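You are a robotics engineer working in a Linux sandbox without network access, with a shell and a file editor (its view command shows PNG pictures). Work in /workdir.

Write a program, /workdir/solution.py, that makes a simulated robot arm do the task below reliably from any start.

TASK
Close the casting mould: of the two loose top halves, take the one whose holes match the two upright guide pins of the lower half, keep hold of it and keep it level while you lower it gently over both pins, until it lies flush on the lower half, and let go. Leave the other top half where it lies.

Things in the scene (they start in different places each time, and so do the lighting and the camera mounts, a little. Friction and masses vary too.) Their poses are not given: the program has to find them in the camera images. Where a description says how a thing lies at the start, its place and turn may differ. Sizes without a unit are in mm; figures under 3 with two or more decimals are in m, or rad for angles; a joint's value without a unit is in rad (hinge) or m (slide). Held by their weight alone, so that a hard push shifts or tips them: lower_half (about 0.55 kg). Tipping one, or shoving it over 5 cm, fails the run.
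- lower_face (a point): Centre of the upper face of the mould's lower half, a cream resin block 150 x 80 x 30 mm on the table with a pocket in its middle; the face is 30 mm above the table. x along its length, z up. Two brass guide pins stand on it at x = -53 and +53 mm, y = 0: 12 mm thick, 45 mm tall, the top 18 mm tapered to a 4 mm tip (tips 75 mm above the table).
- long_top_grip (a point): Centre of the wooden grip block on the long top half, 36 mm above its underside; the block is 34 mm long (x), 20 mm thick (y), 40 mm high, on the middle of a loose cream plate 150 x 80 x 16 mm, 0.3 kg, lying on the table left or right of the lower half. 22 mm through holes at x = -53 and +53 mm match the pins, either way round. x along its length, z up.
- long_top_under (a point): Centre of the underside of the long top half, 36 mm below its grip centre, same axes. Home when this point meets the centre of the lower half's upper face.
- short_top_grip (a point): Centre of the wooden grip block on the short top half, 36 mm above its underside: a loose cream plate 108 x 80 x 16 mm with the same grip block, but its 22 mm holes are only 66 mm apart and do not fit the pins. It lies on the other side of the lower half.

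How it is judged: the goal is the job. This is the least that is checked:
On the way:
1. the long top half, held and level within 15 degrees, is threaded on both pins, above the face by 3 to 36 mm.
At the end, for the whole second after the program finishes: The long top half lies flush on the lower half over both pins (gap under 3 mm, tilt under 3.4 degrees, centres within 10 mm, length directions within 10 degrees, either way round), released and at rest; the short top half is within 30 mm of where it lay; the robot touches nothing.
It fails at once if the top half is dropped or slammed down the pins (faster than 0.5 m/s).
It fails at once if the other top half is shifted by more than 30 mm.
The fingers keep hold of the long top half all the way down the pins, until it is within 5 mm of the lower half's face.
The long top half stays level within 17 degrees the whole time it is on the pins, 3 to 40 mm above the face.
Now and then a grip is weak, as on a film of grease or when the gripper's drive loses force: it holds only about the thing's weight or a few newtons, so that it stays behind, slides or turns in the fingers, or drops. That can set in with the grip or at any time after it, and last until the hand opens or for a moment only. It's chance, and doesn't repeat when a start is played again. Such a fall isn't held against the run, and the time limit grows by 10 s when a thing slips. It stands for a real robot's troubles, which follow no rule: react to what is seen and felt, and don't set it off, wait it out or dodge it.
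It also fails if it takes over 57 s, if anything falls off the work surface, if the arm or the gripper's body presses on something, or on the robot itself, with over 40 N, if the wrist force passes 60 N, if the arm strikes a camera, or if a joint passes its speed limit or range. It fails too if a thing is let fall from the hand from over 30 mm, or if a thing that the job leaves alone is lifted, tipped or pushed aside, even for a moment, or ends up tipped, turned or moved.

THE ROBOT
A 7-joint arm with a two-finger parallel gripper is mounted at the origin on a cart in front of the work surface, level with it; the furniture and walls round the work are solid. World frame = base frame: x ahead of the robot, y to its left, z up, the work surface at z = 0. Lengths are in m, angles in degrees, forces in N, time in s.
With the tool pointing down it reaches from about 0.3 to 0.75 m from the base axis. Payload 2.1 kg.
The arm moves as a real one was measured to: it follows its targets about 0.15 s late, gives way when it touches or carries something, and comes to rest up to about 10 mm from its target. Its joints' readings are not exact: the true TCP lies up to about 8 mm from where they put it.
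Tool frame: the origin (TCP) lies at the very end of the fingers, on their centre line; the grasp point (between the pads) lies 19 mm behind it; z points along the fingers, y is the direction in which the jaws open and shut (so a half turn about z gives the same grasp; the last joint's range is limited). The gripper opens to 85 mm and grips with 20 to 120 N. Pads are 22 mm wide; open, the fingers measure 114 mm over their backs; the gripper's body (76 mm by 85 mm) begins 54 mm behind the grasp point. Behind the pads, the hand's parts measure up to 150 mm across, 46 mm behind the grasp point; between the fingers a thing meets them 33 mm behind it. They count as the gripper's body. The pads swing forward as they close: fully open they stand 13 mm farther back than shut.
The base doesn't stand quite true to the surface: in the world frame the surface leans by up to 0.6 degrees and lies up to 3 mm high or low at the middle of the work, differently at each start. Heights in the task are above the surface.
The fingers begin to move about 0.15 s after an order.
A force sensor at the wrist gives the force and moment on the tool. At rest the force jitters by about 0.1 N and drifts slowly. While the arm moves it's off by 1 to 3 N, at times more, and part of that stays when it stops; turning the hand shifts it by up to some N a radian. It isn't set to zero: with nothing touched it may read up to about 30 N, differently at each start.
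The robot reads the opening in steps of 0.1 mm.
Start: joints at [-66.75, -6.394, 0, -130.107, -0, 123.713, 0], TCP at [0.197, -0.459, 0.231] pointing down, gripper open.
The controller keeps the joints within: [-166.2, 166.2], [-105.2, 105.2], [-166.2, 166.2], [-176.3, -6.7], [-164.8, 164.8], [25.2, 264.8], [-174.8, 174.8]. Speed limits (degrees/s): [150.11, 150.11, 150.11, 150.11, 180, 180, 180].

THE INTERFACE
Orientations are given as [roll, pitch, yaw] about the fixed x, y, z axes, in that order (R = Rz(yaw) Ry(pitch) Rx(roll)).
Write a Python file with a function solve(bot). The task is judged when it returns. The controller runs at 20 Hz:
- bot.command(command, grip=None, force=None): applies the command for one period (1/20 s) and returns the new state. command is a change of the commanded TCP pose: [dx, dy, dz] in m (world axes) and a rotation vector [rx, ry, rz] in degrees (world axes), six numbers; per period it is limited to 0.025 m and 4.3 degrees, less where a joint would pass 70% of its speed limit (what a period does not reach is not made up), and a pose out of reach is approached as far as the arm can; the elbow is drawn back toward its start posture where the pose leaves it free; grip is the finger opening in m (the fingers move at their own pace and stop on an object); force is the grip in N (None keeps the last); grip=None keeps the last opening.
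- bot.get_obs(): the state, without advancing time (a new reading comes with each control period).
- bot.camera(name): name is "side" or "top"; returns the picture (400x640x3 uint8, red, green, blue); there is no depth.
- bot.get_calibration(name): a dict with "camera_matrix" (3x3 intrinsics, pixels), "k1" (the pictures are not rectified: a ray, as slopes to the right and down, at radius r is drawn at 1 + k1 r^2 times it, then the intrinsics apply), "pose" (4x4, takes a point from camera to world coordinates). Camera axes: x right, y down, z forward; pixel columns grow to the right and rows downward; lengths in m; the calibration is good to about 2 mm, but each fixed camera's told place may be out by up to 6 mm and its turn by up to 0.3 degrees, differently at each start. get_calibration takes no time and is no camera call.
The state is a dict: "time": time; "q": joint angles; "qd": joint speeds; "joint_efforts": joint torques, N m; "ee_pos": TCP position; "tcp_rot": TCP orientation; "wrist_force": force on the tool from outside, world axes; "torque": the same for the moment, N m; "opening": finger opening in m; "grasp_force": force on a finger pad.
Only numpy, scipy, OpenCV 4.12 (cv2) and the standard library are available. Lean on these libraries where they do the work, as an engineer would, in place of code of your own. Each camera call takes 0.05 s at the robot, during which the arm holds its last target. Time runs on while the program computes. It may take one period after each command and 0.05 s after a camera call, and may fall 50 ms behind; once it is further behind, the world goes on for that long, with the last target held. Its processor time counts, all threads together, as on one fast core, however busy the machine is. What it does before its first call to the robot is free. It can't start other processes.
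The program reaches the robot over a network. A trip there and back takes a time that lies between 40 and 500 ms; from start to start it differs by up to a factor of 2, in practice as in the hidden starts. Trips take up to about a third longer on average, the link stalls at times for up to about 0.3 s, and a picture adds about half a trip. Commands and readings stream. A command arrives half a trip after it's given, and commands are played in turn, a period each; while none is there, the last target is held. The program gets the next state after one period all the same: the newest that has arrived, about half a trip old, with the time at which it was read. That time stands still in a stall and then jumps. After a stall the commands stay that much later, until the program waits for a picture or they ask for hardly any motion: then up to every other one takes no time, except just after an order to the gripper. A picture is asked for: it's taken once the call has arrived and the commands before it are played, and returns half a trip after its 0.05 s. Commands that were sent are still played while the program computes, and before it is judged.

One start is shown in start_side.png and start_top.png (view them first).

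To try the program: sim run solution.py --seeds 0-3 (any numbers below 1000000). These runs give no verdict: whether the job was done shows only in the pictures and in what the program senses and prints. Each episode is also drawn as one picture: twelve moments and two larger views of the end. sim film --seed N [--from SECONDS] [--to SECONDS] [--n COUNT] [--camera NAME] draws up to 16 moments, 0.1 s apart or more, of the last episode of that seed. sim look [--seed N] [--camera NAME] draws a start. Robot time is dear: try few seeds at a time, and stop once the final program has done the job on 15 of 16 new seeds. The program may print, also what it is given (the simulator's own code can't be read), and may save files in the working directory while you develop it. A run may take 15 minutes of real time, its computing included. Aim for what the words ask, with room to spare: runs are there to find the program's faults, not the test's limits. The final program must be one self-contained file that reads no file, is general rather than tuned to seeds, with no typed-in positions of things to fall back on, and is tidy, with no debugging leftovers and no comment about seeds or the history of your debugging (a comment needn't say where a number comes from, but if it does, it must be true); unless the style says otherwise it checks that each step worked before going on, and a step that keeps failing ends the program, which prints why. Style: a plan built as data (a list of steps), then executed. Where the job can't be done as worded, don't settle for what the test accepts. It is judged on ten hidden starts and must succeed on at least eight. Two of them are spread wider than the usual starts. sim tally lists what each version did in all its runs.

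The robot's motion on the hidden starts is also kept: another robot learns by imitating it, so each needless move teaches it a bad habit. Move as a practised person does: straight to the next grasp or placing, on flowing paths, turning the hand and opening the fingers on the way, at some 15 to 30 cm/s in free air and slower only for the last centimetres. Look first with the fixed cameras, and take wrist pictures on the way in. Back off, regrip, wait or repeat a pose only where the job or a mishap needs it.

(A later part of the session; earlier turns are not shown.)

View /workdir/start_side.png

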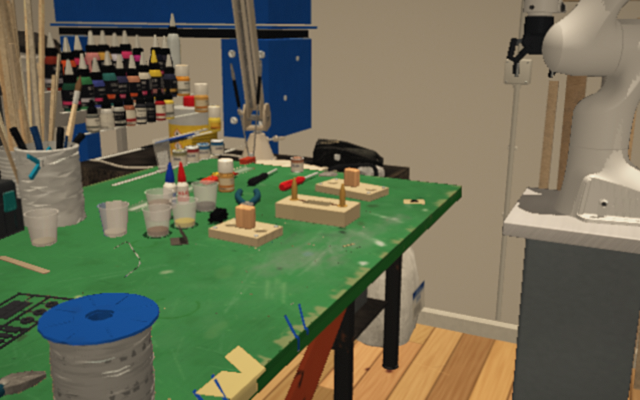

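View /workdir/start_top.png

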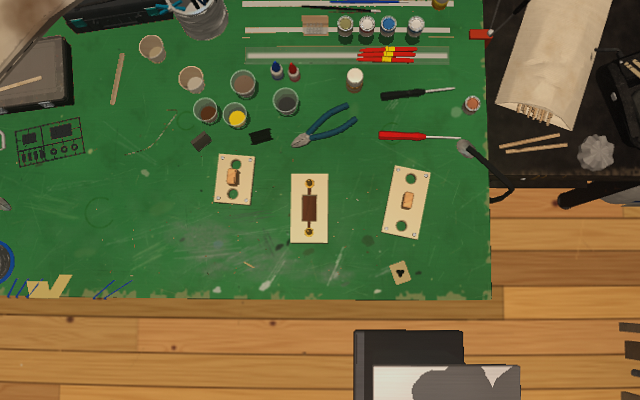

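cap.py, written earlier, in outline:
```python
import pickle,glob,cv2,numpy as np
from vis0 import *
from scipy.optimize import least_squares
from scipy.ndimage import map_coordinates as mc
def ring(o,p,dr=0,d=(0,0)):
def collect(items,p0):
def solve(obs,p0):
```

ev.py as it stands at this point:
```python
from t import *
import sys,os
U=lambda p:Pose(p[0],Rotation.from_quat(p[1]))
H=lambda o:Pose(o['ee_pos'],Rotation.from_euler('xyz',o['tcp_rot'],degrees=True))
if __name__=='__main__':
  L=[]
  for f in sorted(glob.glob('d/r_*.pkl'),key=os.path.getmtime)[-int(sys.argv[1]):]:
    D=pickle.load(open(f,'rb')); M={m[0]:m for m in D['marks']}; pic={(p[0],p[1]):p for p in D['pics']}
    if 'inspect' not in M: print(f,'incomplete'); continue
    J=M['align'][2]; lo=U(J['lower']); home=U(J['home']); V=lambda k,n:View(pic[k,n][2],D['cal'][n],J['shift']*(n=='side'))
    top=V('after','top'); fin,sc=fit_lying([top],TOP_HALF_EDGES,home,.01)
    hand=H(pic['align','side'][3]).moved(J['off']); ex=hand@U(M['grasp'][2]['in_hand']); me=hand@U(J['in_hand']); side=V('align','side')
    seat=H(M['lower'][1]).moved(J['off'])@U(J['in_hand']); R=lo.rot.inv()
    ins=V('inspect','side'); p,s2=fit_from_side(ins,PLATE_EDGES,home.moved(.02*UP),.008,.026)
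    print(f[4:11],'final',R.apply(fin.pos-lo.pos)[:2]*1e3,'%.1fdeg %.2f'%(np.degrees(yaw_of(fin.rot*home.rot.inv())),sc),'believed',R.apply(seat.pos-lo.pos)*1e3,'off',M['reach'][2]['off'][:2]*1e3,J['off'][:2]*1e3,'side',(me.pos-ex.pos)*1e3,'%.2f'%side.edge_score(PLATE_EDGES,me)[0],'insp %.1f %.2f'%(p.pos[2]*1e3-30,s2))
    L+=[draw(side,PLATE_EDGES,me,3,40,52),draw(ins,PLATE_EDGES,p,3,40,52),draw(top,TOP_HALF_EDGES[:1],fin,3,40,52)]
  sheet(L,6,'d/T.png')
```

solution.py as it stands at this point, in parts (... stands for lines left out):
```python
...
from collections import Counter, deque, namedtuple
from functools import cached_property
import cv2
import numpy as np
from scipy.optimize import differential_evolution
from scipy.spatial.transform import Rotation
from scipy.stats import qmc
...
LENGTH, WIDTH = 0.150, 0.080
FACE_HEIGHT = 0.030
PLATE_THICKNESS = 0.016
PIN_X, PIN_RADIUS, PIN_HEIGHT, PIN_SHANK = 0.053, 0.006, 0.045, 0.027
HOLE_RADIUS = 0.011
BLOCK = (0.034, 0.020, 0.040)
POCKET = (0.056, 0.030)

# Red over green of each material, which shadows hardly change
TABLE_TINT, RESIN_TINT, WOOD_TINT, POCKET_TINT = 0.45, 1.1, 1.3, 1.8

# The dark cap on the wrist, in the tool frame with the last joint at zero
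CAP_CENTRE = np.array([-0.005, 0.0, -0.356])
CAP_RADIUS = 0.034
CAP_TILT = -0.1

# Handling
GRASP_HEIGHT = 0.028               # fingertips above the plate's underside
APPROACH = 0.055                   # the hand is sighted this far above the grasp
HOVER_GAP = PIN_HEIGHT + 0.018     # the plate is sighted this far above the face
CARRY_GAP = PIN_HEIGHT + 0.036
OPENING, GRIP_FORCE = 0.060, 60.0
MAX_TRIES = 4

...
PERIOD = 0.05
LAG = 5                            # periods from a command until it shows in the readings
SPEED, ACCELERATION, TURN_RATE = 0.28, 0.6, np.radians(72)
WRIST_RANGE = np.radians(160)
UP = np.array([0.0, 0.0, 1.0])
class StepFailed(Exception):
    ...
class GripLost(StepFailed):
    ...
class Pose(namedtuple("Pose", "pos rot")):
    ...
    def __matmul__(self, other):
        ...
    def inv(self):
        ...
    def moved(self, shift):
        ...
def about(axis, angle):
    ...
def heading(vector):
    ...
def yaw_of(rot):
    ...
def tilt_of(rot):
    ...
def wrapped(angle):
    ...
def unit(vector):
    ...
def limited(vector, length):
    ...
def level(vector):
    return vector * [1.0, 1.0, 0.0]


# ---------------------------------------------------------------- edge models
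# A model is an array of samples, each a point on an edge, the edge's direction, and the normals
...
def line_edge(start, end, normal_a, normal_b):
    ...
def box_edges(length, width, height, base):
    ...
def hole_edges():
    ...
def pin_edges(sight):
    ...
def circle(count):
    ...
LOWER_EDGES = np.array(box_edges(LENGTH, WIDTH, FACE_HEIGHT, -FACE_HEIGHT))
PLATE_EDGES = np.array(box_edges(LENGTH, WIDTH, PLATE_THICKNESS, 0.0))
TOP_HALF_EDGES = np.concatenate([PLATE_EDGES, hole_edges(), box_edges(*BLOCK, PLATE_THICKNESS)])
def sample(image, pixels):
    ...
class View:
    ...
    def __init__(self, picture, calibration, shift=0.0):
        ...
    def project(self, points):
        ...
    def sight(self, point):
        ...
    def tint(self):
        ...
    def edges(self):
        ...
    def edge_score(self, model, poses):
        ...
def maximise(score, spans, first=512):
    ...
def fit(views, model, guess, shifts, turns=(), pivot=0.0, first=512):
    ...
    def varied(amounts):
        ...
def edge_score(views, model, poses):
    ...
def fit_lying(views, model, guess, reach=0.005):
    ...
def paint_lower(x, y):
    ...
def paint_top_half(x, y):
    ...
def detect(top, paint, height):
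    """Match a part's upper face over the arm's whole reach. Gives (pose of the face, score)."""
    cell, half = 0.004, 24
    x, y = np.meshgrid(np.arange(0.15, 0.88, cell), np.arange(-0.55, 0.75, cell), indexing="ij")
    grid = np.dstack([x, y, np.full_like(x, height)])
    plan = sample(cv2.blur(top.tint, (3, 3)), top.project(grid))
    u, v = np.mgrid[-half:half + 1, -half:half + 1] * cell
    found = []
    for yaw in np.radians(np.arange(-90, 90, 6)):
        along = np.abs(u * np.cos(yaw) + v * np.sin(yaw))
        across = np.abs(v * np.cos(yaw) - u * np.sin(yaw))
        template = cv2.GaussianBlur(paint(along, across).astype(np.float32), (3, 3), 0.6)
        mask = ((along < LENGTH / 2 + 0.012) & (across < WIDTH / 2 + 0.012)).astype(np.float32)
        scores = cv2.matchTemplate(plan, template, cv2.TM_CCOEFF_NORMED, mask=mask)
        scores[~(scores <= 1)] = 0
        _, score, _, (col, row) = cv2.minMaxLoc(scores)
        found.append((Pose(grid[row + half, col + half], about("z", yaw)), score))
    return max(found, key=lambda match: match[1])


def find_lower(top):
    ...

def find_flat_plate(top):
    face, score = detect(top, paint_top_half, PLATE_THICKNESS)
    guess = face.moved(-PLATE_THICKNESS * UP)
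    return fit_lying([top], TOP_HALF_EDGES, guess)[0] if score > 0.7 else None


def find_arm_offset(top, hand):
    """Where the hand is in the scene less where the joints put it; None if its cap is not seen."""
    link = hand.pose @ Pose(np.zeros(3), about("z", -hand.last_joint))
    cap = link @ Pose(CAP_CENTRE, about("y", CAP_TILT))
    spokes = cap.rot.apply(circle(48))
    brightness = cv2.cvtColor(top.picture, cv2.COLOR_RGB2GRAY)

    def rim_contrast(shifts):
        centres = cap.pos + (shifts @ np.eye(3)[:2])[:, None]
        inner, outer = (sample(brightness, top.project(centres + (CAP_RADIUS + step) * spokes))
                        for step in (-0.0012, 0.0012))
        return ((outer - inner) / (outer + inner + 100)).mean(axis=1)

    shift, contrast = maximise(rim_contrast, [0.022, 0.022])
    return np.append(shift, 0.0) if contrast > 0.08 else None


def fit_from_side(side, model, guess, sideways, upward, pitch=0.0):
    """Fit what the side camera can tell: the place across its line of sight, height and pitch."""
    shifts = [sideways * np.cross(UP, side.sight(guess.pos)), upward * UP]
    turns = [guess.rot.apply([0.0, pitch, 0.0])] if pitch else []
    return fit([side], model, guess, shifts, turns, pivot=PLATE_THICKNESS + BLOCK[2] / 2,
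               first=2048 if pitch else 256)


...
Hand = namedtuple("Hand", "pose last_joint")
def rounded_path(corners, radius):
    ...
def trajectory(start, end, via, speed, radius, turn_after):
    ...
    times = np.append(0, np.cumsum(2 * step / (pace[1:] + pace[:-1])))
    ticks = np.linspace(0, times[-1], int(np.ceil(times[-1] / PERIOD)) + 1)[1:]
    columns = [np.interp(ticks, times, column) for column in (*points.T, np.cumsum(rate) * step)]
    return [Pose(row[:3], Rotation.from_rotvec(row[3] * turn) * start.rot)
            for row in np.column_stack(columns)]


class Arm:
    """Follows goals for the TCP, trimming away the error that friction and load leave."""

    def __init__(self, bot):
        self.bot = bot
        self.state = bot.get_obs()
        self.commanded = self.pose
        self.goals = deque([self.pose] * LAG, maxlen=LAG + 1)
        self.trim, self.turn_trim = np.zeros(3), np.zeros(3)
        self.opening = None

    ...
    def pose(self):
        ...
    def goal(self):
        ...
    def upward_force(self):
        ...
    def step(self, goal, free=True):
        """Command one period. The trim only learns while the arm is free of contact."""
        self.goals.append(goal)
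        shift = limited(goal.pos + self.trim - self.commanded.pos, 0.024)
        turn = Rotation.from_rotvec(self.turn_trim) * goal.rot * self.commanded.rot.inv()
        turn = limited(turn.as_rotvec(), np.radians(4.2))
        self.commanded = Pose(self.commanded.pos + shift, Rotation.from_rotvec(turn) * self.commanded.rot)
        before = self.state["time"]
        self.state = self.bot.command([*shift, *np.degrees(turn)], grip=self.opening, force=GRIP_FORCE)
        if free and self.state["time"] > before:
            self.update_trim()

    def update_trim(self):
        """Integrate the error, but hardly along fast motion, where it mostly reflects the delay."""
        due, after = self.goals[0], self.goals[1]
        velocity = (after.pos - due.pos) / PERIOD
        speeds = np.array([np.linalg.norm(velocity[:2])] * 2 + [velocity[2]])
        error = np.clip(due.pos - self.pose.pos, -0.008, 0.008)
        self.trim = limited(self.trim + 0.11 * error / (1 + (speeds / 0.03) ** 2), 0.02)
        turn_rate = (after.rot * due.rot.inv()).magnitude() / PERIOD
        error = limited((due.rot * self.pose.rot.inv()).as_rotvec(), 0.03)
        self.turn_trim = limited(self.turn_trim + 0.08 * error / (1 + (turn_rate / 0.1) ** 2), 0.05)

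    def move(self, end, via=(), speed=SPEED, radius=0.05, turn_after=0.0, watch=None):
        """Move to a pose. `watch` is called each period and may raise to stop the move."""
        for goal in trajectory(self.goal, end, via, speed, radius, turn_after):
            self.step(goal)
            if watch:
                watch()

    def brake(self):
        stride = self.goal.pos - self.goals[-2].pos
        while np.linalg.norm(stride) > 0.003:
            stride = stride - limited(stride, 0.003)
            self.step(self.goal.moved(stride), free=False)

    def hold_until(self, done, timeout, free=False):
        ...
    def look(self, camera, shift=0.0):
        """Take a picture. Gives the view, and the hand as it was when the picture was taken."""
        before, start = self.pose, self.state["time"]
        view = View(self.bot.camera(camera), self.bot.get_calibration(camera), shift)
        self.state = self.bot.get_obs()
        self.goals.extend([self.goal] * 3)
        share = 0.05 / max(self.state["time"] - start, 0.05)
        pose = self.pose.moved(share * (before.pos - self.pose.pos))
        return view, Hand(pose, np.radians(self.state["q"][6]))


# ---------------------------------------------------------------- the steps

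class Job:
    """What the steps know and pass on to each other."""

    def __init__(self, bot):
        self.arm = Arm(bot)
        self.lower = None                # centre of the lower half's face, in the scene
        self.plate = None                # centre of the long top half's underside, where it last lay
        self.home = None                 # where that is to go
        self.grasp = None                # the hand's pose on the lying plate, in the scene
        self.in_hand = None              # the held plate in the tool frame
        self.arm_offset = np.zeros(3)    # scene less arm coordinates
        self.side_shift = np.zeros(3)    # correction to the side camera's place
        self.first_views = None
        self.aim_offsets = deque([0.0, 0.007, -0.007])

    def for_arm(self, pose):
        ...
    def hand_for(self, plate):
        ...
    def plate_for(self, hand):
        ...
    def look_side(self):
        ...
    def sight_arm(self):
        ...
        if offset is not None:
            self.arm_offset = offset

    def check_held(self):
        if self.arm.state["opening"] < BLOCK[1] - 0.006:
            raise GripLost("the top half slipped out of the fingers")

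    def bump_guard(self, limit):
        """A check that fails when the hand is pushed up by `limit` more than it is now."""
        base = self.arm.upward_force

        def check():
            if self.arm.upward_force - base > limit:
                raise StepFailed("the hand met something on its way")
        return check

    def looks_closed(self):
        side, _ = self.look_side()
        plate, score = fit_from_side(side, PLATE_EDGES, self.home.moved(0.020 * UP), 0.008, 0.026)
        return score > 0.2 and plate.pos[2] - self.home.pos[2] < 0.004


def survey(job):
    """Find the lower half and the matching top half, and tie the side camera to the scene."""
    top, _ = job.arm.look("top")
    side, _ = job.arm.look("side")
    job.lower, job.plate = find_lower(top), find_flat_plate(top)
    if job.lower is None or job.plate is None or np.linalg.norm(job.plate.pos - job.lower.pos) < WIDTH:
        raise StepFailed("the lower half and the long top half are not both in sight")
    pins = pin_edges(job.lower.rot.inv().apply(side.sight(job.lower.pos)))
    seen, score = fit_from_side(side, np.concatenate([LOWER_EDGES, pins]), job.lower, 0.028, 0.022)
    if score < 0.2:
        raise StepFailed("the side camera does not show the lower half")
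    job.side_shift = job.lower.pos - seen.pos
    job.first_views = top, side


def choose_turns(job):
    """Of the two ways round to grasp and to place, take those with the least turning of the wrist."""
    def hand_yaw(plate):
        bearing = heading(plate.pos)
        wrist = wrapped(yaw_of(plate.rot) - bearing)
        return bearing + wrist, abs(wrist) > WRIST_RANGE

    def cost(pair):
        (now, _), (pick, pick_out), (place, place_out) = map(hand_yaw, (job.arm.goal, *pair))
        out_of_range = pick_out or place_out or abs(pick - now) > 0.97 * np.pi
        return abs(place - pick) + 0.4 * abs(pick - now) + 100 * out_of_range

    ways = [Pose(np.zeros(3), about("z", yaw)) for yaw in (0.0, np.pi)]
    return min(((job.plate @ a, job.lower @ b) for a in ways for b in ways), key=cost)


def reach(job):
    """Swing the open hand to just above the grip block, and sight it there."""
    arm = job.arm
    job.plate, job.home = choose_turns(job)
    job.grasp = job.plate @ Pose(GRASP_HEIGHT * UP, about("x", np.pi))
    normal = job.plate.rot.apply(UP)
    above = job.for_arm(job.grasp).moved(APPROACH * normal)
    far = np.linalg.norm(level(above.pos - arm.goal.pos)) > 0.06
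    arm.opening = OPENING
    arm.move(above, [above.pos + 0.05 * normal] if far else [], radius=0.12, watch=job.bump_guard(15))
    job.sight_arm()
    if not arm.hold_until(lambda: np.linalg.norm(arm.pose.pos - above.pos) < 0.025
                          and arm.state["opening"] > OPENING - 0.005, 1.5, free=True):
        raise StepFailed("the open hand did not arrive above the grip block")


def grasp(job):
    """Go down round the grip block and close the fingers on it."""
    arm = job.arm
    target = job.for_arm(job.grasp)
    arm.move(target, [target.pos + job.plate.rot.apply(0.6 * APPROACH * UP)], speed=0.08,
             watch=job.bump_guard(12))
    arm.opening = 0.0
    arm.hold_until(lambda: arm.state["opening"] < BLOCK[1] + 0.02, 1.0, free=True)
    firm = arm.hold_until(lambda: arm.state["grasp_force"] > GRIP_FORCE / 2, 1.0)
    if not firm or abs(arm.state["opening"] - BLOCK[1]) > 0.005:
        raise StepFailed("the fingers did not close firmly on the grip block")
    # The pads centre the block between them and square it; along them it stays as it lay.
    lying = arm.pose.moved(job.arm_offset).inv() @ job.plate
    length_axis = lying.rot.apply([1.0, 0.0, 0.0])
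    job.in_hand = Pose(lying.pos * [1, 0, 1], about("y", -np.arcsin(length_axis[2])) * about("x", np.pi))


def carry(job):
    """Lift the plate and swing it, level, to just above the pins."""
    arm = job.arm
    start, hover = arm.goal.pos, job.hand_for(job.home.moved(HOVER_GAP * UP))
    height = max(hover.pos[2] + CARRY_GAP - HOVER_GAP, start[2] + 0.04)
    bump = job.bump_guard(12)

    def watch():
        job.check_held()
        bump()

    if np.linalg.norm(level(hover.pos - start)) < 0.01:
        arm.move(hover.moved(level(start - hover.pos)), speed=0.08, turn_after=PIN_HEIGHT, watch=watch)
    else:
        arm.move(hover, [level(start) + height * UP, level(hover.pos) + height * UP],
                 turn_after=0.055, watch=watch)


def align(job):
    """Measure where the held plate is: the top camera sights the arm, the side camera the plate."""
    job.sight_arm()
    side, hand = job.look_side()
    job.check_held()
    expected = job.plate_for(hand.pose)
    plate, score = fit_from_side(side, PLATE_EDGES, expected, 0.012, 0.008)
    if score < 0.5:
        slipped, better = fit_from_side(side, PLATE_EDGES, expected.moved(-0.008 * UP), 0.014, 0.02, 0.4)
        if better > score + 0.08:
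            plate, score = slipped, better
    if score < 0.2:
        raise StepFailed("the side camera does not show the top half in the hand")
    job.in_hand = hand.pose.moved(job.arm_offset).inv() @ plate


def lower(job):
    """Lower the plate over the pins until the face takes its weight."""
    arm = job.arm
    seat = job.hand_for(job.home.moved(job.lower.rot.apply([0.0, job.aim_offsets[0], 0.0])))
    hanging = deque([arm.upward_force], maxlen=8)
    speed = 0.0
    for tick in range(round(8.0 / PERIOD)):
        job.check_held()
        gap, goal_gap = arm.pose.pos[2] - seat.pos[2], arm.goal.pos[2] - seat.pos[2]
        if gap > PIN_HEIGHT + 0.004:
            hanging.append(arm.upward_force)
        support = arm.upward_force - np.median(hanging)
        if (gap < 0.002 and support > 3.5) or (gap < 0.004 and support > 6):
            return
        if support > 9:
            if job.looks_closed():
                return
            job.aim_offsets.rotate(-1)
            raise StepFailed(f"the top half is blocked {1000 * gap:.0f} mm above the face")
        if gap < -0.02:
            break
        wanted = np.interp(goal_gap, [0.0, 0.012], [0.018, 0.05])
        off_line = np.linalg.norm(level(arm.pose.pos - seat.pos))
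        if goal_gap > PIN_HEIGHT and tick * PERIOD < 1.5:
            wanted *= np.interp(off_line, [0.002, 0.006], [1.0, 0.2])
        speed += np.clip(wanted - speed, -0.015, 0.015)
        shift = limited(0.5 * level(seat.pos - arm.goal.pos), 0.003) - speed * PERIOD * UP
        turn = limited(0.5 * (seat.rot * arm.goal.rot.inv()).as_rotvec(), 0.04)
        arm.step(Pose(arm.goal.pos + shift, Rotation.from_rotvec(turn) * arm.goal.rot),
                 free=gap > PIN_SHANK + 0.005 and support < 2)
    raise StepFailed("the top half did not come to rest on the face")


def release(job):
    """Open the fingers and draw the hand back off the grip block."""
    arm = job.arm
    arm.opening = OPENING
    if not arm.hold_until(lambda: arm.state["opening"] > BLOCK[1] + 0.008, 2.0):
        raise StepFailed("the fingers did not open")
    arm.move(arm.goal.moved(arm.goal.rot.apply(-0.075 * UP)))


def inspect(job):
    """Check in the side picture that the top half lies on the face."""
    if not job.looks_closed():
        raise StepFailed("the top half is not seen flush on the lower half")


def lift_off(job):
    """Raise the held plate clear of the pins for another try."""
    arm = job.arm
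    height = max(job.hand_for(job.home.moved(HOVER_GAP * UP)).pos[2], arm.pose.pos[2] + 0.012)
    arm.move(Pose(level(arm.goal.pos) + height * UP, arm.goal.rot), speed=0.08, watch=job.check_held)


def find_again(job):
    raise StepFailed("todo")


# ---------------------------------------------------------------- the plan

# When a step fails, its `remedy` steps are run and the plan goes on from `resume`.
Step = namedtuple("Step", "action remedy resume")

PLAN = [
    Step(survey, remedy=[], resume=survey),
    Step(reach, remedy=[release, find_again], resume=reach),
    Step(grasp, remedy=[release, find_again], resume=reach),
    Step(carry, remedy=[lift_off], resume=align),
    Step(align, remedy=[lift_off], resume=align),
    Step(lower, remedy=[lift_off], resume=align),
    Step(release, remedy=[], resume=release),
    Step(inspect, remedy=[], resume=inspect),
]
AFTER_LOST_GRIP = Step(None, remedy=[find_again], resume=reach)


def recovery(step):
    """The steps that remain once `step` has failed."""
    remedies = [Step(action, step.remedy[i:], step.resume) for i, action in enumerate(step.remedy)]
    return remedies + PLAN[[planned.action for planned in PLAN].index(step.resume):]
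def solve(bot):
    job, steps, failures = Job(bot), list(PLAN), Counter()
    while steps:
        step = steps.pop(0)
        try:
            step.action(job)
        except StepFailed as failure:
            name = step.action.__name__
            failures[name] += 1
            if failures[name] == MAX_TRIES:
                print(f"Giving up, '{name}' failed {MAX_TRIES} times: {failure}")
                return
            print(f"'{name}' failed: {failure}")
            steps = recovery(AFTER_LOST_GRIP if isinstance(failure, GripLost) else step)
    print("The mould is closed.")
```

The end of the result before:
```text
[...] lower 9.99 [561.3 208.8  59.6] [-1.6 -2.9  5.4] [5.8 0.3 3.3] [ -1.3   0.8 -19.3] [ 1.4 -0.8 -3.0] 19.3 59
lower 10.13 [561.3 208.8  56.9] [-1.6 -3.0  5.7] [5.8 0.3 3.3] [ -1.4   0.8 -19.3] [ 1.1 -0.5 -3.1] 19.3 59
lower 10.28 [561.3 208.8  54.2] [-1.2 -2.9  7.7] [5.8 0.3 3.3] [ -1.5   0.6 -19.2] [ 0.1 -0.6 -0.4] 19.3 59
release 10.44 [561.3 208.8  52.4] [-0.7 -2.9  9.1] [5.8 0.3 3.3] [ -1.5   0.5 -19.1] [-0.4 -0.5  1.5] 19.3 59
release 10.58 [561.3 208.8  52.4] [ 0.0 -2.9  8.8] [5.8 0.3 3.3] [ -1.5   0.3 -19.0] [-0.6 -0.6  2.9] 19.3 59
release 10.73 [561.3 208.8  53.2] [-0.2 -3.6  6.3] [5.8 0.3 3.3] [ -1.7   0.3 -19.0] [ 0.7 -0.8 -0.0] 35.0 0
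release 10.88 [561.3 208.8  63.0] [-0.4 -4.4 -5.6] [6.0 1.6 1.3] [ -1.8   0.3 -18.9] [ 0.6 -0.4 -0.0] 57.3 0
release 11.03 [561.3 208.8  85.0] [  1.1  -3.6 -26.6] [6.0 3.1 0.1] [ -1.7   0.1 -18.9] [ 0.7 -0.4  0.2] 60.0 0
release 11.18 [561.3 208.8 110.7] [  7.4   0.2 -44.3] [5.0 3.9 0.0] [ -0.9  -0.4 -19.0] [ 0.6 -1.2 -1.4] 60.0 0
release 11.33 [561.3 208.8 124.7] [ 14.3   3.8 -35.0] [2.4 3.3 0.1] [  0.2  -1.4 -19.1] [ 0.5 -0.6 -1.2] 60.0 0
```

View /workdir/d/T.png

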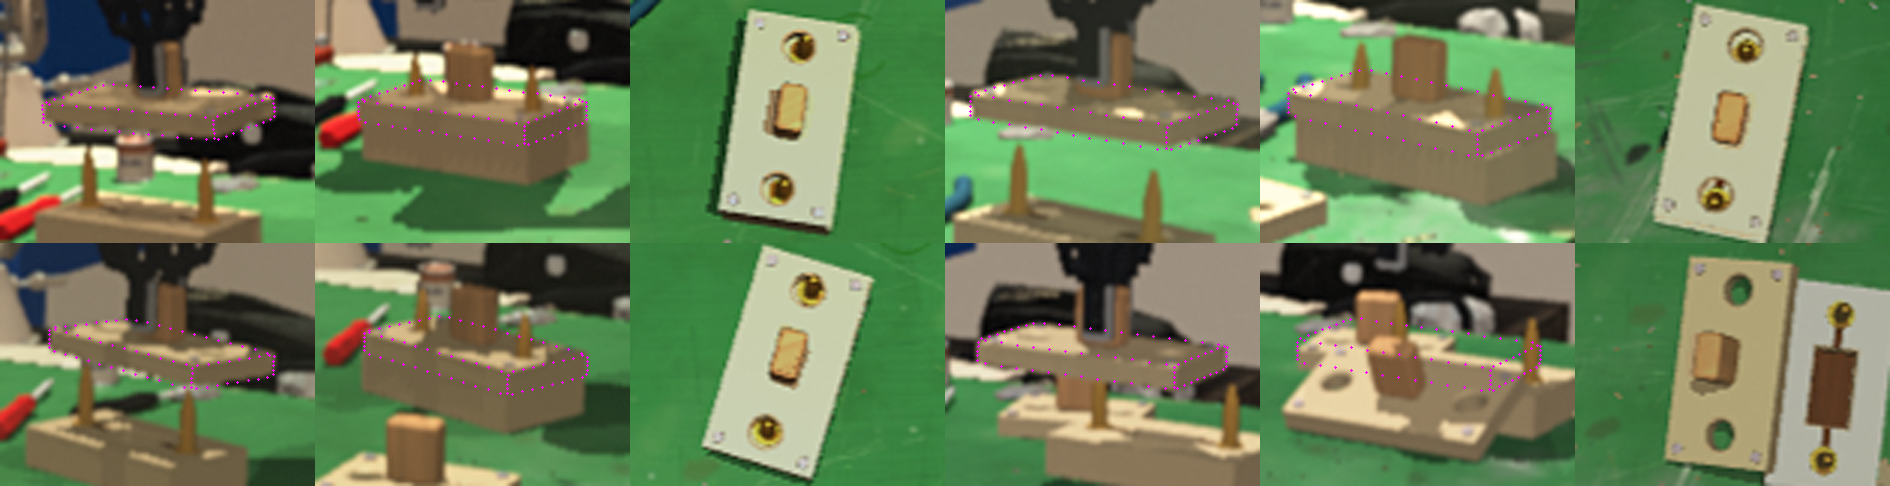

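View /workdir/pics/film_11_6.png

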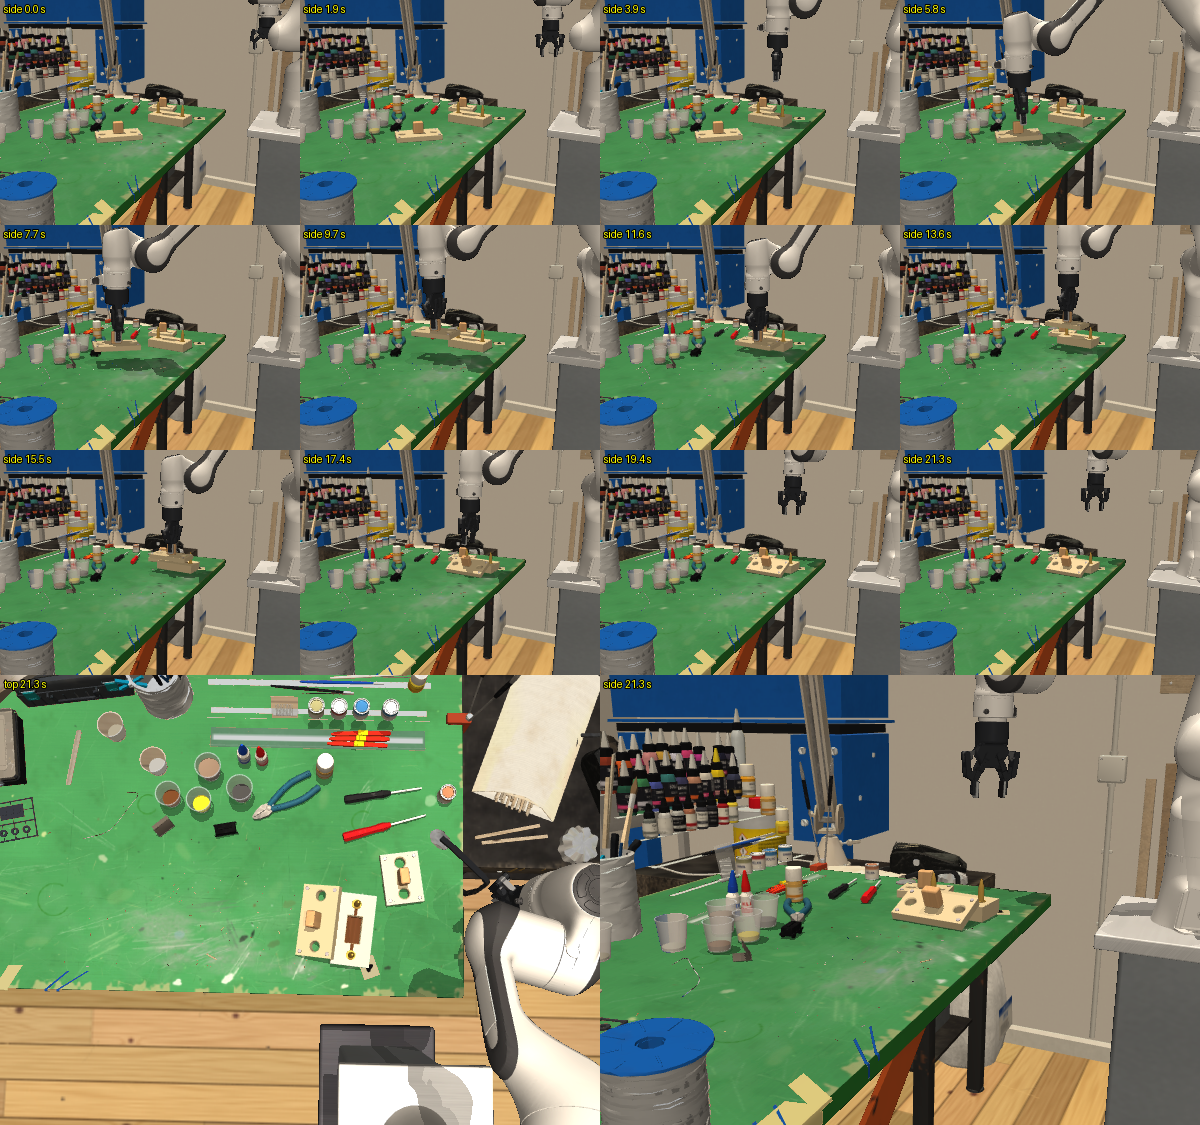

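```bash
cd /workdir; cp d/r_0.35392.pkl d/lean1.pkl; cat > fr.py <<'E'
import pickle,glob,numpy as np
from scipy.spatial.transform import Rotation as R
from scipy.optimize import least_squares
np.set_printoptions(precision=2,suppress=True,linewidth=200)
DH=[(0,.333,0),(0,0,-90),(0,.316,90),(.0825,0,90),(-.0825,.384,-90),(0,0,90),(.088,.107,90)]
def fk(q):
    p=np.zeros(3); r=R.identity(); P=[];Z=[]
    for (a,d,al),t in zip(DH,q):
        r=r*R.from_euler('x',al,degrees=True); p=p+r.apply([a,0,d]); r=r*R.from_euler('z',t,degrees=True); P.append(p); Z.append(r.apply([0,0,1]))
    return np.array(P),np.array(Z)
def jac(o):
    P,Z=fk(o['q']); return np.vstack([np.cross(Z,o['ee_pos']-P).T,Z.T])
runs=[]
for f in ['d/q_0.3475.pkl','d/q_0.3698.pkl']+['d/r_0.35392.pkl','d/r_0.35463.pkl','d/r_0.33652.pkl']:
    D=pickle.load(open(f,'rb')); O=[l[-1] for l in D['log']]; t=np.array([o['time'] for o in O]); isq='q_' in f
    C=np.array([l[1] if isq else np.r_[l[1]+l[2],0] for l in D['log']])
    P,Z=fk(O[0]['q']); print(O[0]['ee_pos']-P[-1], (np.diff(t)==0).sum())
    Cd=np.array([np.interp(t-.245,t,c) for c in C.T]).T
    e=np.array([np.r_[o['ee_pos']-c[:3],(R.from_euler('xyz',o['tcp_rot'],degrees=True)*R.from_euler('xyz',[180,0,c[3]],degrees=True).inv()).as_rotvec()] for o,c in zip(O,Cd)])
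    J=np.array([jac(o) for o in O]); q=np.radians([o['q'] for o in O]); v=np.linalg.norm(np.gradient(Cd[:,:3],axis=0),axis=1)*20
    w=1/(1+(v/.06)**2)*np.array([l[0] not in('close','seat','release','after') and o['wrist_force'][2]-O[0]['wrist_force'][2]<2 for l,o in zip(D['log'],O)])
    held=np.array([o['grasp_force']>20 for o in O])
    runs.append((e,J,q,w[:,None]*np.r_[1,1,1,[.25*isq]*3],held))
def res(x):
    out=[]
    for e,J,q,w,held in runs:
        h=np.zeros(7); H=[h]
        for d in np.diff(q,axis=0): h=np.sign(d)+(h-np.sign(d))*np.exp(-abs(d)/np.radians(x[7])); H.append(h)
        p=-np.einsum('nij,nj->ni',J,np.array(H)*np.radians(x[:7])); p[:,2]-=held*x[8]/1e3
        out.append(((e-p)*w).ravel()*1e3)
    return np.concatenate(out)
r=least_squares(res,[.3]*7+[.1,2],bounds=([0]*7+[.01,0],[3]*7+[3,10]),loss='soft_l1'); print(r.x,np.abs(r.fun).mean(),np.abs(res(np.r_[[0]*7,.1,2])).mean())
E
python3 fr.py
cat > cap2.py <<'E'
from cap import *
items=[]
D=pickle.load(open('d/q_0.3475.pkl','rb'))
for s in ('pre','lift','hover','seat'): items.append((0,Camera(D['cal']['top']),D[s]['top'],D[s]['obs']))
for k,f in enumerate(sorted(glob.glob('d/r_*.pkl'))):
    D=pickle.load(open(f,'rb')); print([(p[0],p[1],p[3]['time']) for p in D['pics'][2:5]])
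    items+=[(k+1,Camera(D['cal']['top']),p[2],p[3]) for p in D['pics'] if p[1]=='top' and p[0] in('reach','align')]
p=[.356,.034,-.005,0,-.1]
for i in range(3): obs,ims=collect(items,p); p=solve(obs,p)
cv2.imwrite('d/T.png',np.vstack([np.hstack(ims[:6]),np.hstack(ims[6:12])]))
E
python3 cap2.py
```

View /workdir/d/T.png

```text
[-0.    0.   -0.17] 1
[-0.    0.   -0.17] 4
[-0.    0.   -0.17] 3
[-0.    0.   -0.17] 5
[-0.    0.   -0.17] 1
[0.   0.24 0.   0.13 0.89 1.24 0.95 0.1  3.6 ] 0.5539450317420469 0.9424533478202045
[('reach', 'top', 5.4083), ('align', 'top', 9.2), ('align', 'side', 9.375)]
[('reach', 'top', 5.1583), ('align', 'top', 8.125), ('align', 'side', 8.2833)]
[('reach', 'top', 3.9), ('align', 'top', 7.4417), ('align', 'side', 7.575)]
[('reach', 'top', 3.7583), ('align', 'top', 7.8667), ('align', 'side', 8.0333)]
[ 348.32   34.4    -3.01   -1.46 -160.28    4.28   -7.33    3.76   -2.86    2.71   -2.98    4.11   -2.29   -5.17   -1.41] 0.5051656640270554
[ 348.47   34.38   -3.04   -1.62 -156.5     4.3    -7.42    3.76   -2.94    2.72   -3.08    4.21   -2.45   -5.15   -1.49] 0.4746486044861699
[ 348.37   34.39   -2.96   -1.59 -157.51    4.25   -7.42    3.7    -2.96    2.67   -3.1     4.2    -2.41   -5.22   -1.52] 0.49102282650699647
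```

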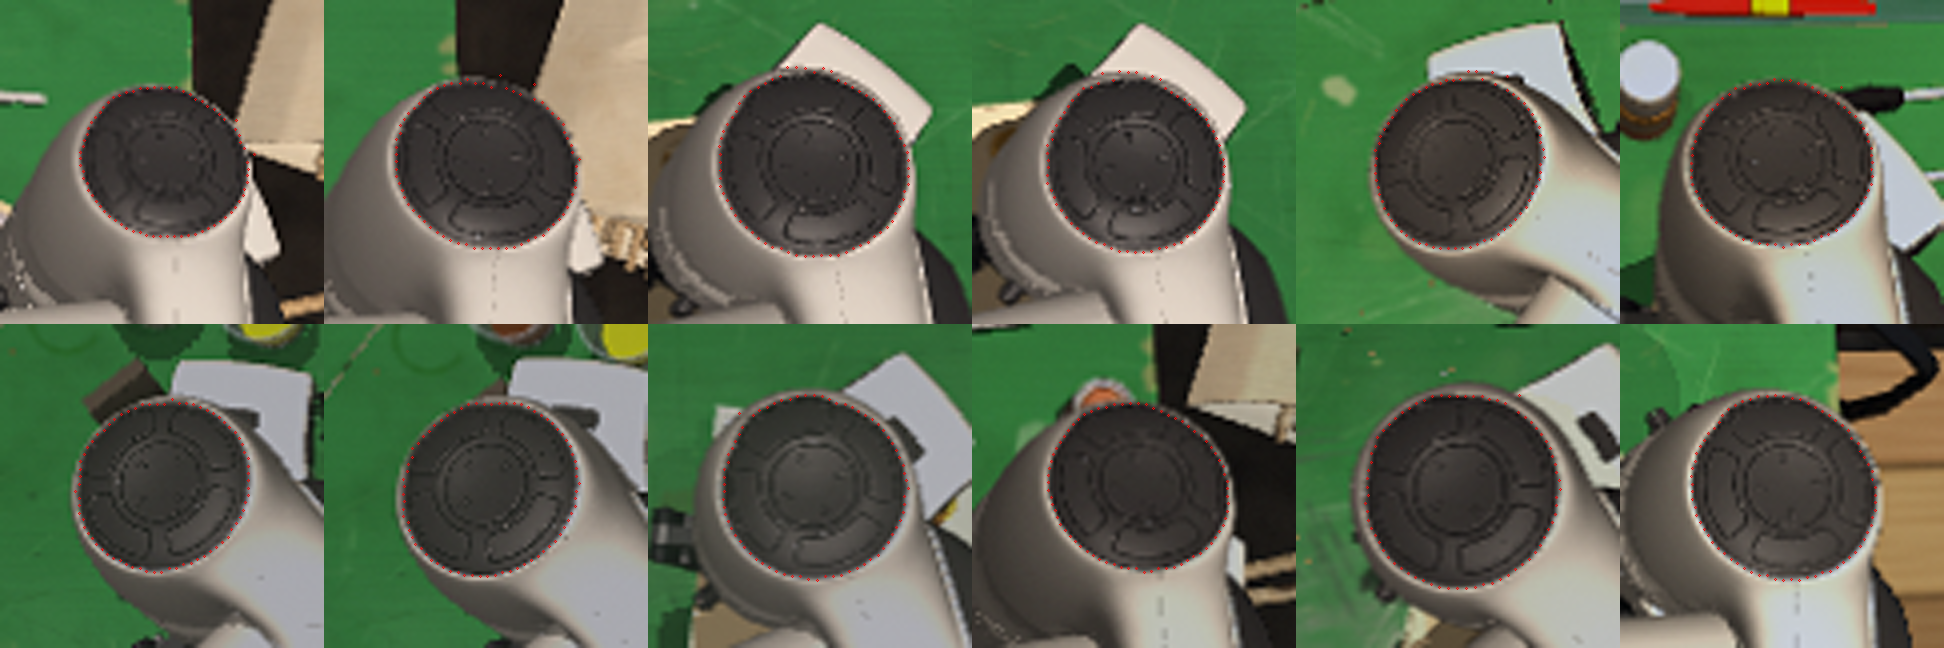

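```bash
cd /workdir; cat > ed.py <<'E'
s=open('solution.py').read()
def rep(a,b):
    global s
    assert s.count(a)==1,(s.count(a),a); s=s.replace(a,b)
def between(a,b,new):
    global s
    i=s.index(a); j=s.index(b,i); s=s[:i]+new+s[j:]
def save(): open('solution.py','w').write(s)
E
cat > e1.py <<'E'
from ed import *
between('CAP_CENTRE =','\n# Handling','''CAP_CENTRE = np.array([-0.003, 0.0, -0.348])
CAP_RADIUS = 0.0344
CAP_TILT = -0.157

# The arm's links (a, d, alpha in quarter turns), and how far friction keeps each joint behind
LINKS = [(0, 0.333, 0), (0, 0, -1), (0, 0.316, 1), (0.0825, 0, 1), (-0.0825, 0.384, -1),
         (0, 0, 1), (0.088, 0, 1)]
FRICTION_LAG = np.radians([0.0, 0.2, 0.0, 0.1, 0.6, 1.0, 0.6])
''')
rep('cell, half = 0.004, 24','cell, half = 0.005, 20')
rep('np.arange(-90, 90, 6)','np.arange(-90, 90, 7.5)')
rep('class Arm:\n','''def jacobian(joints, tcp):
    origin, rot, columns = np.zeros(3), Rotation.identity(), []
    for (a, d, alpha), angle in zip(LINKS, joints):
        rot = rot * about("x", alpha * np.pi / 2)
        origin, axis = origin + rot.apply([a, 0, d]), rot.apply(UP)
        columns.append([*np.cross(axis, tcp - origin), *axis])
        rot = rot * about("z", angle)
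    return np.transpose(columns)


class Arm:
''')
rep('''        self.opening = None
''','''        self.joint_lead = np.zeros(7)
        self.opening = None
''')
between('        self.goals.append(goal)','        turn = limited(turn.as','''        lead = self.friction_lead(goal)
        self.goals.append(goal)
        shift = limited(goal.pos + lead[:3] + self.trim - self.commanded.pos, 0.024)
        turn = Rotation.from_rotvec(lead[3:] + self.turn_trim) * goal.rot * self.commanded.rot.inv()
''')
between('        before = self.state["time"]','        error = np.clip(due','''        before, start = self.pose, self.state["time"]
        self.state = self.bot.command([*shift, *np.degrees(turn)], grip=self.opening, force=GRIP_FORCE)
        if free and self.state["time"] > start:
            self.update_trim((self.pose.pos - before.pos) / (self.state["time"] - start))

    def friction_lead(self, goal):
        """The twist that puts each joint's target ahead by its friction, the way it is going."""
        matrix = jacobian(np.radians(self.state["q"]), self.pose.pos)
        twist = np.append(goal.pos - self.goal.pos, (goal.rot * self.goal.rot.inv()).as_rotvec())
        travel = np.linalg.pinv(matrix, rcond=0.01) @ twist
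        uptake = np.minimum(np.abs(travel) / np.radians(0.4), 0.5)
        self.joint_lead += uptake * (np.sign(travel) * FRICTION_LAG - self.joint_lead)
        return matrix @ self.joint_lead

    def update_trim(self, velocity):
        """Integrate the error, but hardly along fast motion, where it mostly reflects the delay."""
        due, after = self.goals[0], self.goals[1]
        speeds = np.maximum(np.abs(after.pos - due.pos) / PERIOD, np.abs(velocity))
        speeds[:2] = np.linalg.norm(speeds[:2])
''')
rep('''    def brake(self):''','''    def settle(self, periods):
        """Let the arm catch up with its goal."""
        for _ in range(periods):
            self.step(self.goal)

    def brake(self):''')
rep('''def find_arm_offset(''','''def find_fallen_plate(top, side, near):
    """Find the top half at any tilt, starting from the best match and from where it was last held."""
    face, _ = detect(top, paint_top_half, FACE_HEIGHT + PLATE_THICKNESS)
    bounds = [(-0.03, 0.03)] * 2 + [(-0.036, 0.05)] + [(-0.8, 0.8)] * 2 + [(-0.4, 0.4)]
    found = []
    for attempt, guess in enumerate((face, near, face, near)):
        centre = level(guess.pos) + face.pos[2] * UP
        ray = unit(top.origin - centre)

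        def pose(values):
            rot = Rotation.from_euler("xyz", values[..., 3:] + [0, 0, yaw_of(guess.rot)])
            shift = level(values[..., :3]) + values[..., 2:3] * ray
            return Pose(centre + shift - rot.apply(PLATE_THICKNESS * UP), rot)

        result = differential_evolution(
            lambda values: -edge_score([top, side], TOP_HALF_EDGES[::2], pose(values.T)), bounds,
            strategy="randtobest1bin", popsize=25, maxiter=70, tol=0.003, polish=False,
            vectorized=True, updating="deferred", rng=attempt)
        found.append((pose(result.x), -result.fun))
        if found[-1][1] > 0.55:
            break
    plate, score = max(found, key=lambda match: match[1])
    return plate if score > 0.35 else None


def find_arm_offset(''')
rep('''def fit_from_side(''','''def lower_model(side, face):
    return np.concatenate([LOWER_EDGES, pin_edges(face.rot.inv().apply(side.sight(face.pos)))])


def fit_from_side(''')
between('    pins = pin_edges(job','    if score < 0.2','''    seen, score = fit_from_side(side, lower_model(side, job.lower), job.lower, 0.028, 0.022)
''')
rep('''    job.first_views = top, side
''','''    side.origin = side.origin + job.side_shift
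    job.plate_view = side
''')
rep('''        self.first_views = None
''','''        self.plate_view = None           # a side picture of the plate where it last lay
        self.free_force = 0.0            # the upward force on the empty hand
''')
between('    def bump_guard','    def looks_closed','''    def check_free(self):
        if self.arm.upward_force - self.free_force > 12:
            raise StepFailed("the hand met something on its way")

    def follow_lower(self, views, side):
        """Move the lower half's pose, and home with it, if the pictures show that it has shifted."""
        model = lower_model(side, self.lower)
        face, score = fit_lying(views, model, self.lower, reach=0.012)
        if score > edge_score(views, model, self.lower)[0] + 0.1:
            self.place_lower(face)
        return score > 0.2

    def place_lower(self, face):
        self.lower = face
        self.home = min((face @ way for way in WAYS_ROUND),
                        key=lambda home: (home.rot * self.home.rot.inv()).magnitude())

''')
rep('''    ways = [Pose(np.zeros(3), about("z", yaw)) for yaw in (0.0, np.pi)]
    return min(((job.plate @ a, job.lower @ b) for a in ways for b in ways), key=cost)''','''    return min(((job.plate @ a, job.lower @ b) for a in WAYS_ROUND for b in WAYS_ROUND), key=cost)''')
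rep('''    return vector * [1.0, 1.0, 0.0]
''','''    return vector * [1.0, 1.0, 0.0]


WAYS_ROUND = [Pose(np.zeros(3), about("z", yaw)) for yaw in (0.0, np.pi)]
''')
rep('''    arm.move(above, [above.pos + 0.05 * normal] if far else [], radius=0.12, watch=job.bump_guard(15))
''','''    job.free_force = arm.upward_force
    arm.move(above, [above.pos + 0.05 * normal] if far else [], radius=0.12, watch=job.check_free)
    arm.settle(1)
''')
rep('''    target = job.for_arm(job.grasp)
''','''    target = job.for_arm(job.grasp)
    job.free_force = arm.upward_force
''')
rep('watch=job.bump_guard(12))','watch=job.check_free)')
between('    bump = job.bump_guard(12)','def align','''
    def watch():
        job.check_held()
        if arm.pose.pos[2] > start[2] + 0.02:
            job.check_free()

    if np.linalg.norm(level(hover.pos - start)) < 0.025:
        clear = level(start) + max(hover.pos[2], arm.pose.pos[2] + 0.015) * UP
        arm.move(Pose(clear, hover.rot), speed=0.08, turn_after=PIN_HEIGHT, watch=job.check_held)
    else:
        arm.move(hover, [level(start) + height * UP, level(hover.pos) + height * UP],
                 turn_after=0.055, watch=watch)
    arm.settle(3)


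''')
rep('''    """Lift the plate and swing it, level, to just above the pins."""''','''    """Swing the plate, level, to just above the pins; if it is over them already, only lift it."""''')
rep('''    job.in_hand = hand.pose.moved(job.arm_offset).inv() @ plate
''','''    job.in_hand = hand.pose.moved(job.arm_offset).inv() @ plate
    if not job.follow_lower([side], side):
        raise StepFailed("the lower half is no longer where it was seen")
''')
rep('''        speed += np.clip(''','''        if np.linalg.norm(level(seat.pos - arm.goal.pos)) > 0.008:
            wanted = 0.0
        speed += np.clip(''')
rep('-0.075 * UP','-0.06 * UP')
between('def lift_off','# ---------------------------------------------------------------- the plan','''def let_go(job):
    """Open the empty hand, clear above whatever it has lost."""
    arm = job.arm
    arm.opening = OPENING
    height = max(arm.goal.pos[2], job.grasp.pos[2] + APPROACH)
    if np.linalg.norm(level(arm.goal.pos - job.lower.pos)) < LENGTH:
        height = max(height, FACE_HEIGHT + CARRY_GAP + GRASP_HEIGHT)
    arm.move(Pose(level(arm.goal.pos) + height * UP, arm.goal.rot))


def lies_as_before(job):
    side, _ = job.look_side()
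    (then, score_then), (now, score_now) = (fit_from_side(view, TOP_HALF_EDGES, job.plate, 0.012, 0.008)
                                            for view in (job.plate_view, side))
    shift = now.pos - then.pos
    return score_now > max(0.6 * score_then, 0.25) and abs(shift[2]) < 0.002 and np.linalg.norm(shift) < 0.006


def find_again(job):
    """Find the top half after a mishap; if it has moved, swing the arm out of the top camera's way."""
    if lies_as_before(job):
        return
    arm = job.arm
    held = Pose(arm.pose.pos, about("z", yaw_of(arm.pose.rot)))
    bearing = min(heading(job.plate.pos), heading(job.lower.pos)) - np.radians(30)
    swing = about("z", bearing - heading(arm.goal.pos))
    aside = Pose(swing.apply(level(arm.goal.pos)) + 0.2 * UP, swing * held.rot * about("x", np.pi))
    arm.move(aside, [level(arm.goal.pos) + 0.2 * UP])
    arm.settle(2)
    top, _ = arm.look("top")
    side, _ = job.look_side()
    plate = find_fallen_plate(top, side, held)
    if plate is None or tilt_of(plate.rot) > np.radians(50):
        raise StepFailed("the top half is not seen lying so that it can be grasped")
    job.plate, job.plate_view = plate, side
    if np.linalg.norm(level(plate.pos - job.lower.pos)) > WIDTH / 2:
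        face = find_lower(top)
        if face is not None and np.linalg.norm(face.pos - job.lower.pos) < WIDTH / 2:
            job.place_lower(face)
        job.follow_lower([top, side], side)


''')
between('    Step(carry,','    Step(release','''    Step(carry, remedy=[], resume=carry),
    Step(align, remedy=[], resume=carry),
    Step(lower, remedy=[], resume=carry),
''')
rep('Step(inspect, remedy=[], resume=inspect)','Step(inspect, remedy=[find_again], resume=reach)')
rep('Step(None, remedy=[find_again]','Step(None, remedy=[let_go, find_again]')
rep('''            name = step''','''            job.arm.brake()
            name = step''')
save()
E
python3 e1.py; cat > t2.py <<'E'
from ev import *
D=pickle.load(open('d/lean1.pkl','rb')); J=D['marks'][-1][2]
side,top=[View(p[2],D['cal'][p[1]],J['shift']*(p[1]=='side')) for p in D['pics'][-2:]]
t=time.process_time(); p=find_fallen_plate(top,side,U(J['home'])); print(time.process_time()-t,p.pos*1e3,p.rot.as_euler('xyz',degrees=True),edge_score([top,side],TOP_HALF_EDGES,p)[0],detect(top,paint_lower,.03)[1])
E
python3 t2.py; cat solution.py harness.txt > dev.py; sim run dev.py --seeds 6,8,9,10,11,20; python3 ev.py 6
```

View /workdir/d/T.png

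```text
1.16.1
0.40265507700000014 [444.7 201.7  15.4] [-22.8  -0.4  -5.8] 0.7175954242209892 0.7597683072090149
seed 6: ran (18.23 s, 0.46 s of it while the program computed)
  peaks (forces smoothed over 0.04 s; joint_speed as a share of its limit): {'wrist_N': 6.01, 'joint_speed': 0.35}
  printed:
    'carry' failed: the top half slipped out of the fingers
    The mould is closed.
    survey@0.7 reach@5.0 grasp@6.4 carry@7.1 let_go@7.2 find_again@7.4 reach@8.2 grasp@9.6 carry@11.6 align@12.0 lower@13.9 release@14.9 inspect@15.0
    id 0.35392
seed 8: ran (14.57 s, 0.49 s of it while the program computed)
  peaks (forces smoothed over 0.04 s; joint_speed as a share of its limit): {'wrist_N': 4.43, 'joint_speed': 0.33}
  printed:
    The mould is closed.
    survey@0.8 reach@4.9 grasp@6.3 carry@7.9 align@8.2 lower@10.3 release@11.2 inspect@11.4
    id 0.33992
seed 9: ran (16.41 s, 0.48 s of it while the program computed)
  peaks (forces smoothed over 0.04 s; joint_speed as a share of its limit): {'wrist_N': 7.19, 'joint_speed': 0.53}
  printed:
    The mould is closed.
    survey@0.8 reach@5.2 grasp@6.6 carry@9.1 align@9.5 lower@11.8 release@12.8 inspect@13.0
    id 0.34315
seed 10: ran (13.92 s, 0.5 s of it while the program computed)
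  peaks (forces smoothed over 0.04 s; joint_speed as a share of its limit): {'wrist_N': 7.33, 'joint_speed': 0.29}
  printed:
    The mould is closed.
    survey@0.8 reach@3.9 grasp@5.2 carry@7.1 align@7.4 lower@9.5 release@10.5 inspect@10.6
    id 0.35831
seed 11: ran (15.37 s, 0.46 s of it while the program computed)
  peaks (forces smoothed over 0.04 s; joint_speed as a share of its limit): {'wrist_N': 6.55, 'joint_speed': 0.46}
  printed:
    The mould is closed.
    survey@0.8 reach@4.9 grasp@6.3 carry@8.4 align@8.7 lower@10.9 release@11.9 inspect@12.1
    id 0.33192
seed 20: ran (15.02 s, 0.44 s of it while the program computed)
  peaks (forces smoothed over 0.04 s; joint_speed as a share of its limit): {'wrist_N': 5.16, 'joint_speed': 0.32}
  printed:
    The mould is closed.
    survey@0.8 reach@4.6 grasp@6.0 carry@8.1 align@8.5 lower@10.5 release@11.5 inspect@11.7
    id 0.35809
seed 6 drawn, picture: /workdir/pics/film_17_6.png
seed 8 drawn, picture: /workdir/pics/film_17_8.png
seed 9 drawn, picture: /workdir/pics/film_17_9.png
seed 10 drawn, picture: /workdir/pics/film_17_10.png
seed 11 drawn, picture: /workdir/pics/film_17_11.png
seed 20 drawn, picture: /workdir/pics/film_17_20.png
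6 run
1.16.1
0.35831 final [0.9 0.7] 0.5deg 0.70 believed [ 2.7  0.5 -1.1] off [0.9 0.9] [2.2 0.5] side [-4.1 -1.9 -3. ] 0.50 insp -0.3 0.38
0.33992 final [0.8 2. ] 0.5deg 0.85 believed [-0.3  1.8 -0.4] off [ 1.1 -1. ] [ 3.8 -2.6] side [-3.2 -1.1  0.3] 0.60 insp -1.2 0.54
0.34315 final [1.6 4.3] -0.1deg 0.80 believed [ 1.1 -0.5  0.7] off [10.8  0.9] [10.7  0.3] side [-9.7 -4.4  0.7] 0.55 insp -0.6 0.40
0.35392 final [ 2.4 -3.3] 0.3deg 0.73 believed [ 1.3 -0.7  1.1] off [ 2.4 -1.1] [ 4.4 -2. ] side [0.8 0.3 2.9] 0.61 insp 1.8 0.45
0.33192 final [-0.9  4.3] -0.2deg 0.77 believed [-0.1  0.9  0.7] off [-4. -3.] [-2.3 -1.7] side [-9.  -3.9  0.5] 0.60 insp -0.7 0.48
0.35809 final [3.8 0.9] -0.1deg 0.66 believed [2.6 0.4 0.9] off [-0.3 -4.2] [ 3.  -7.2] side [-0.7 -0.3 -1.1] 0.58 insp 0.9 0.37
```

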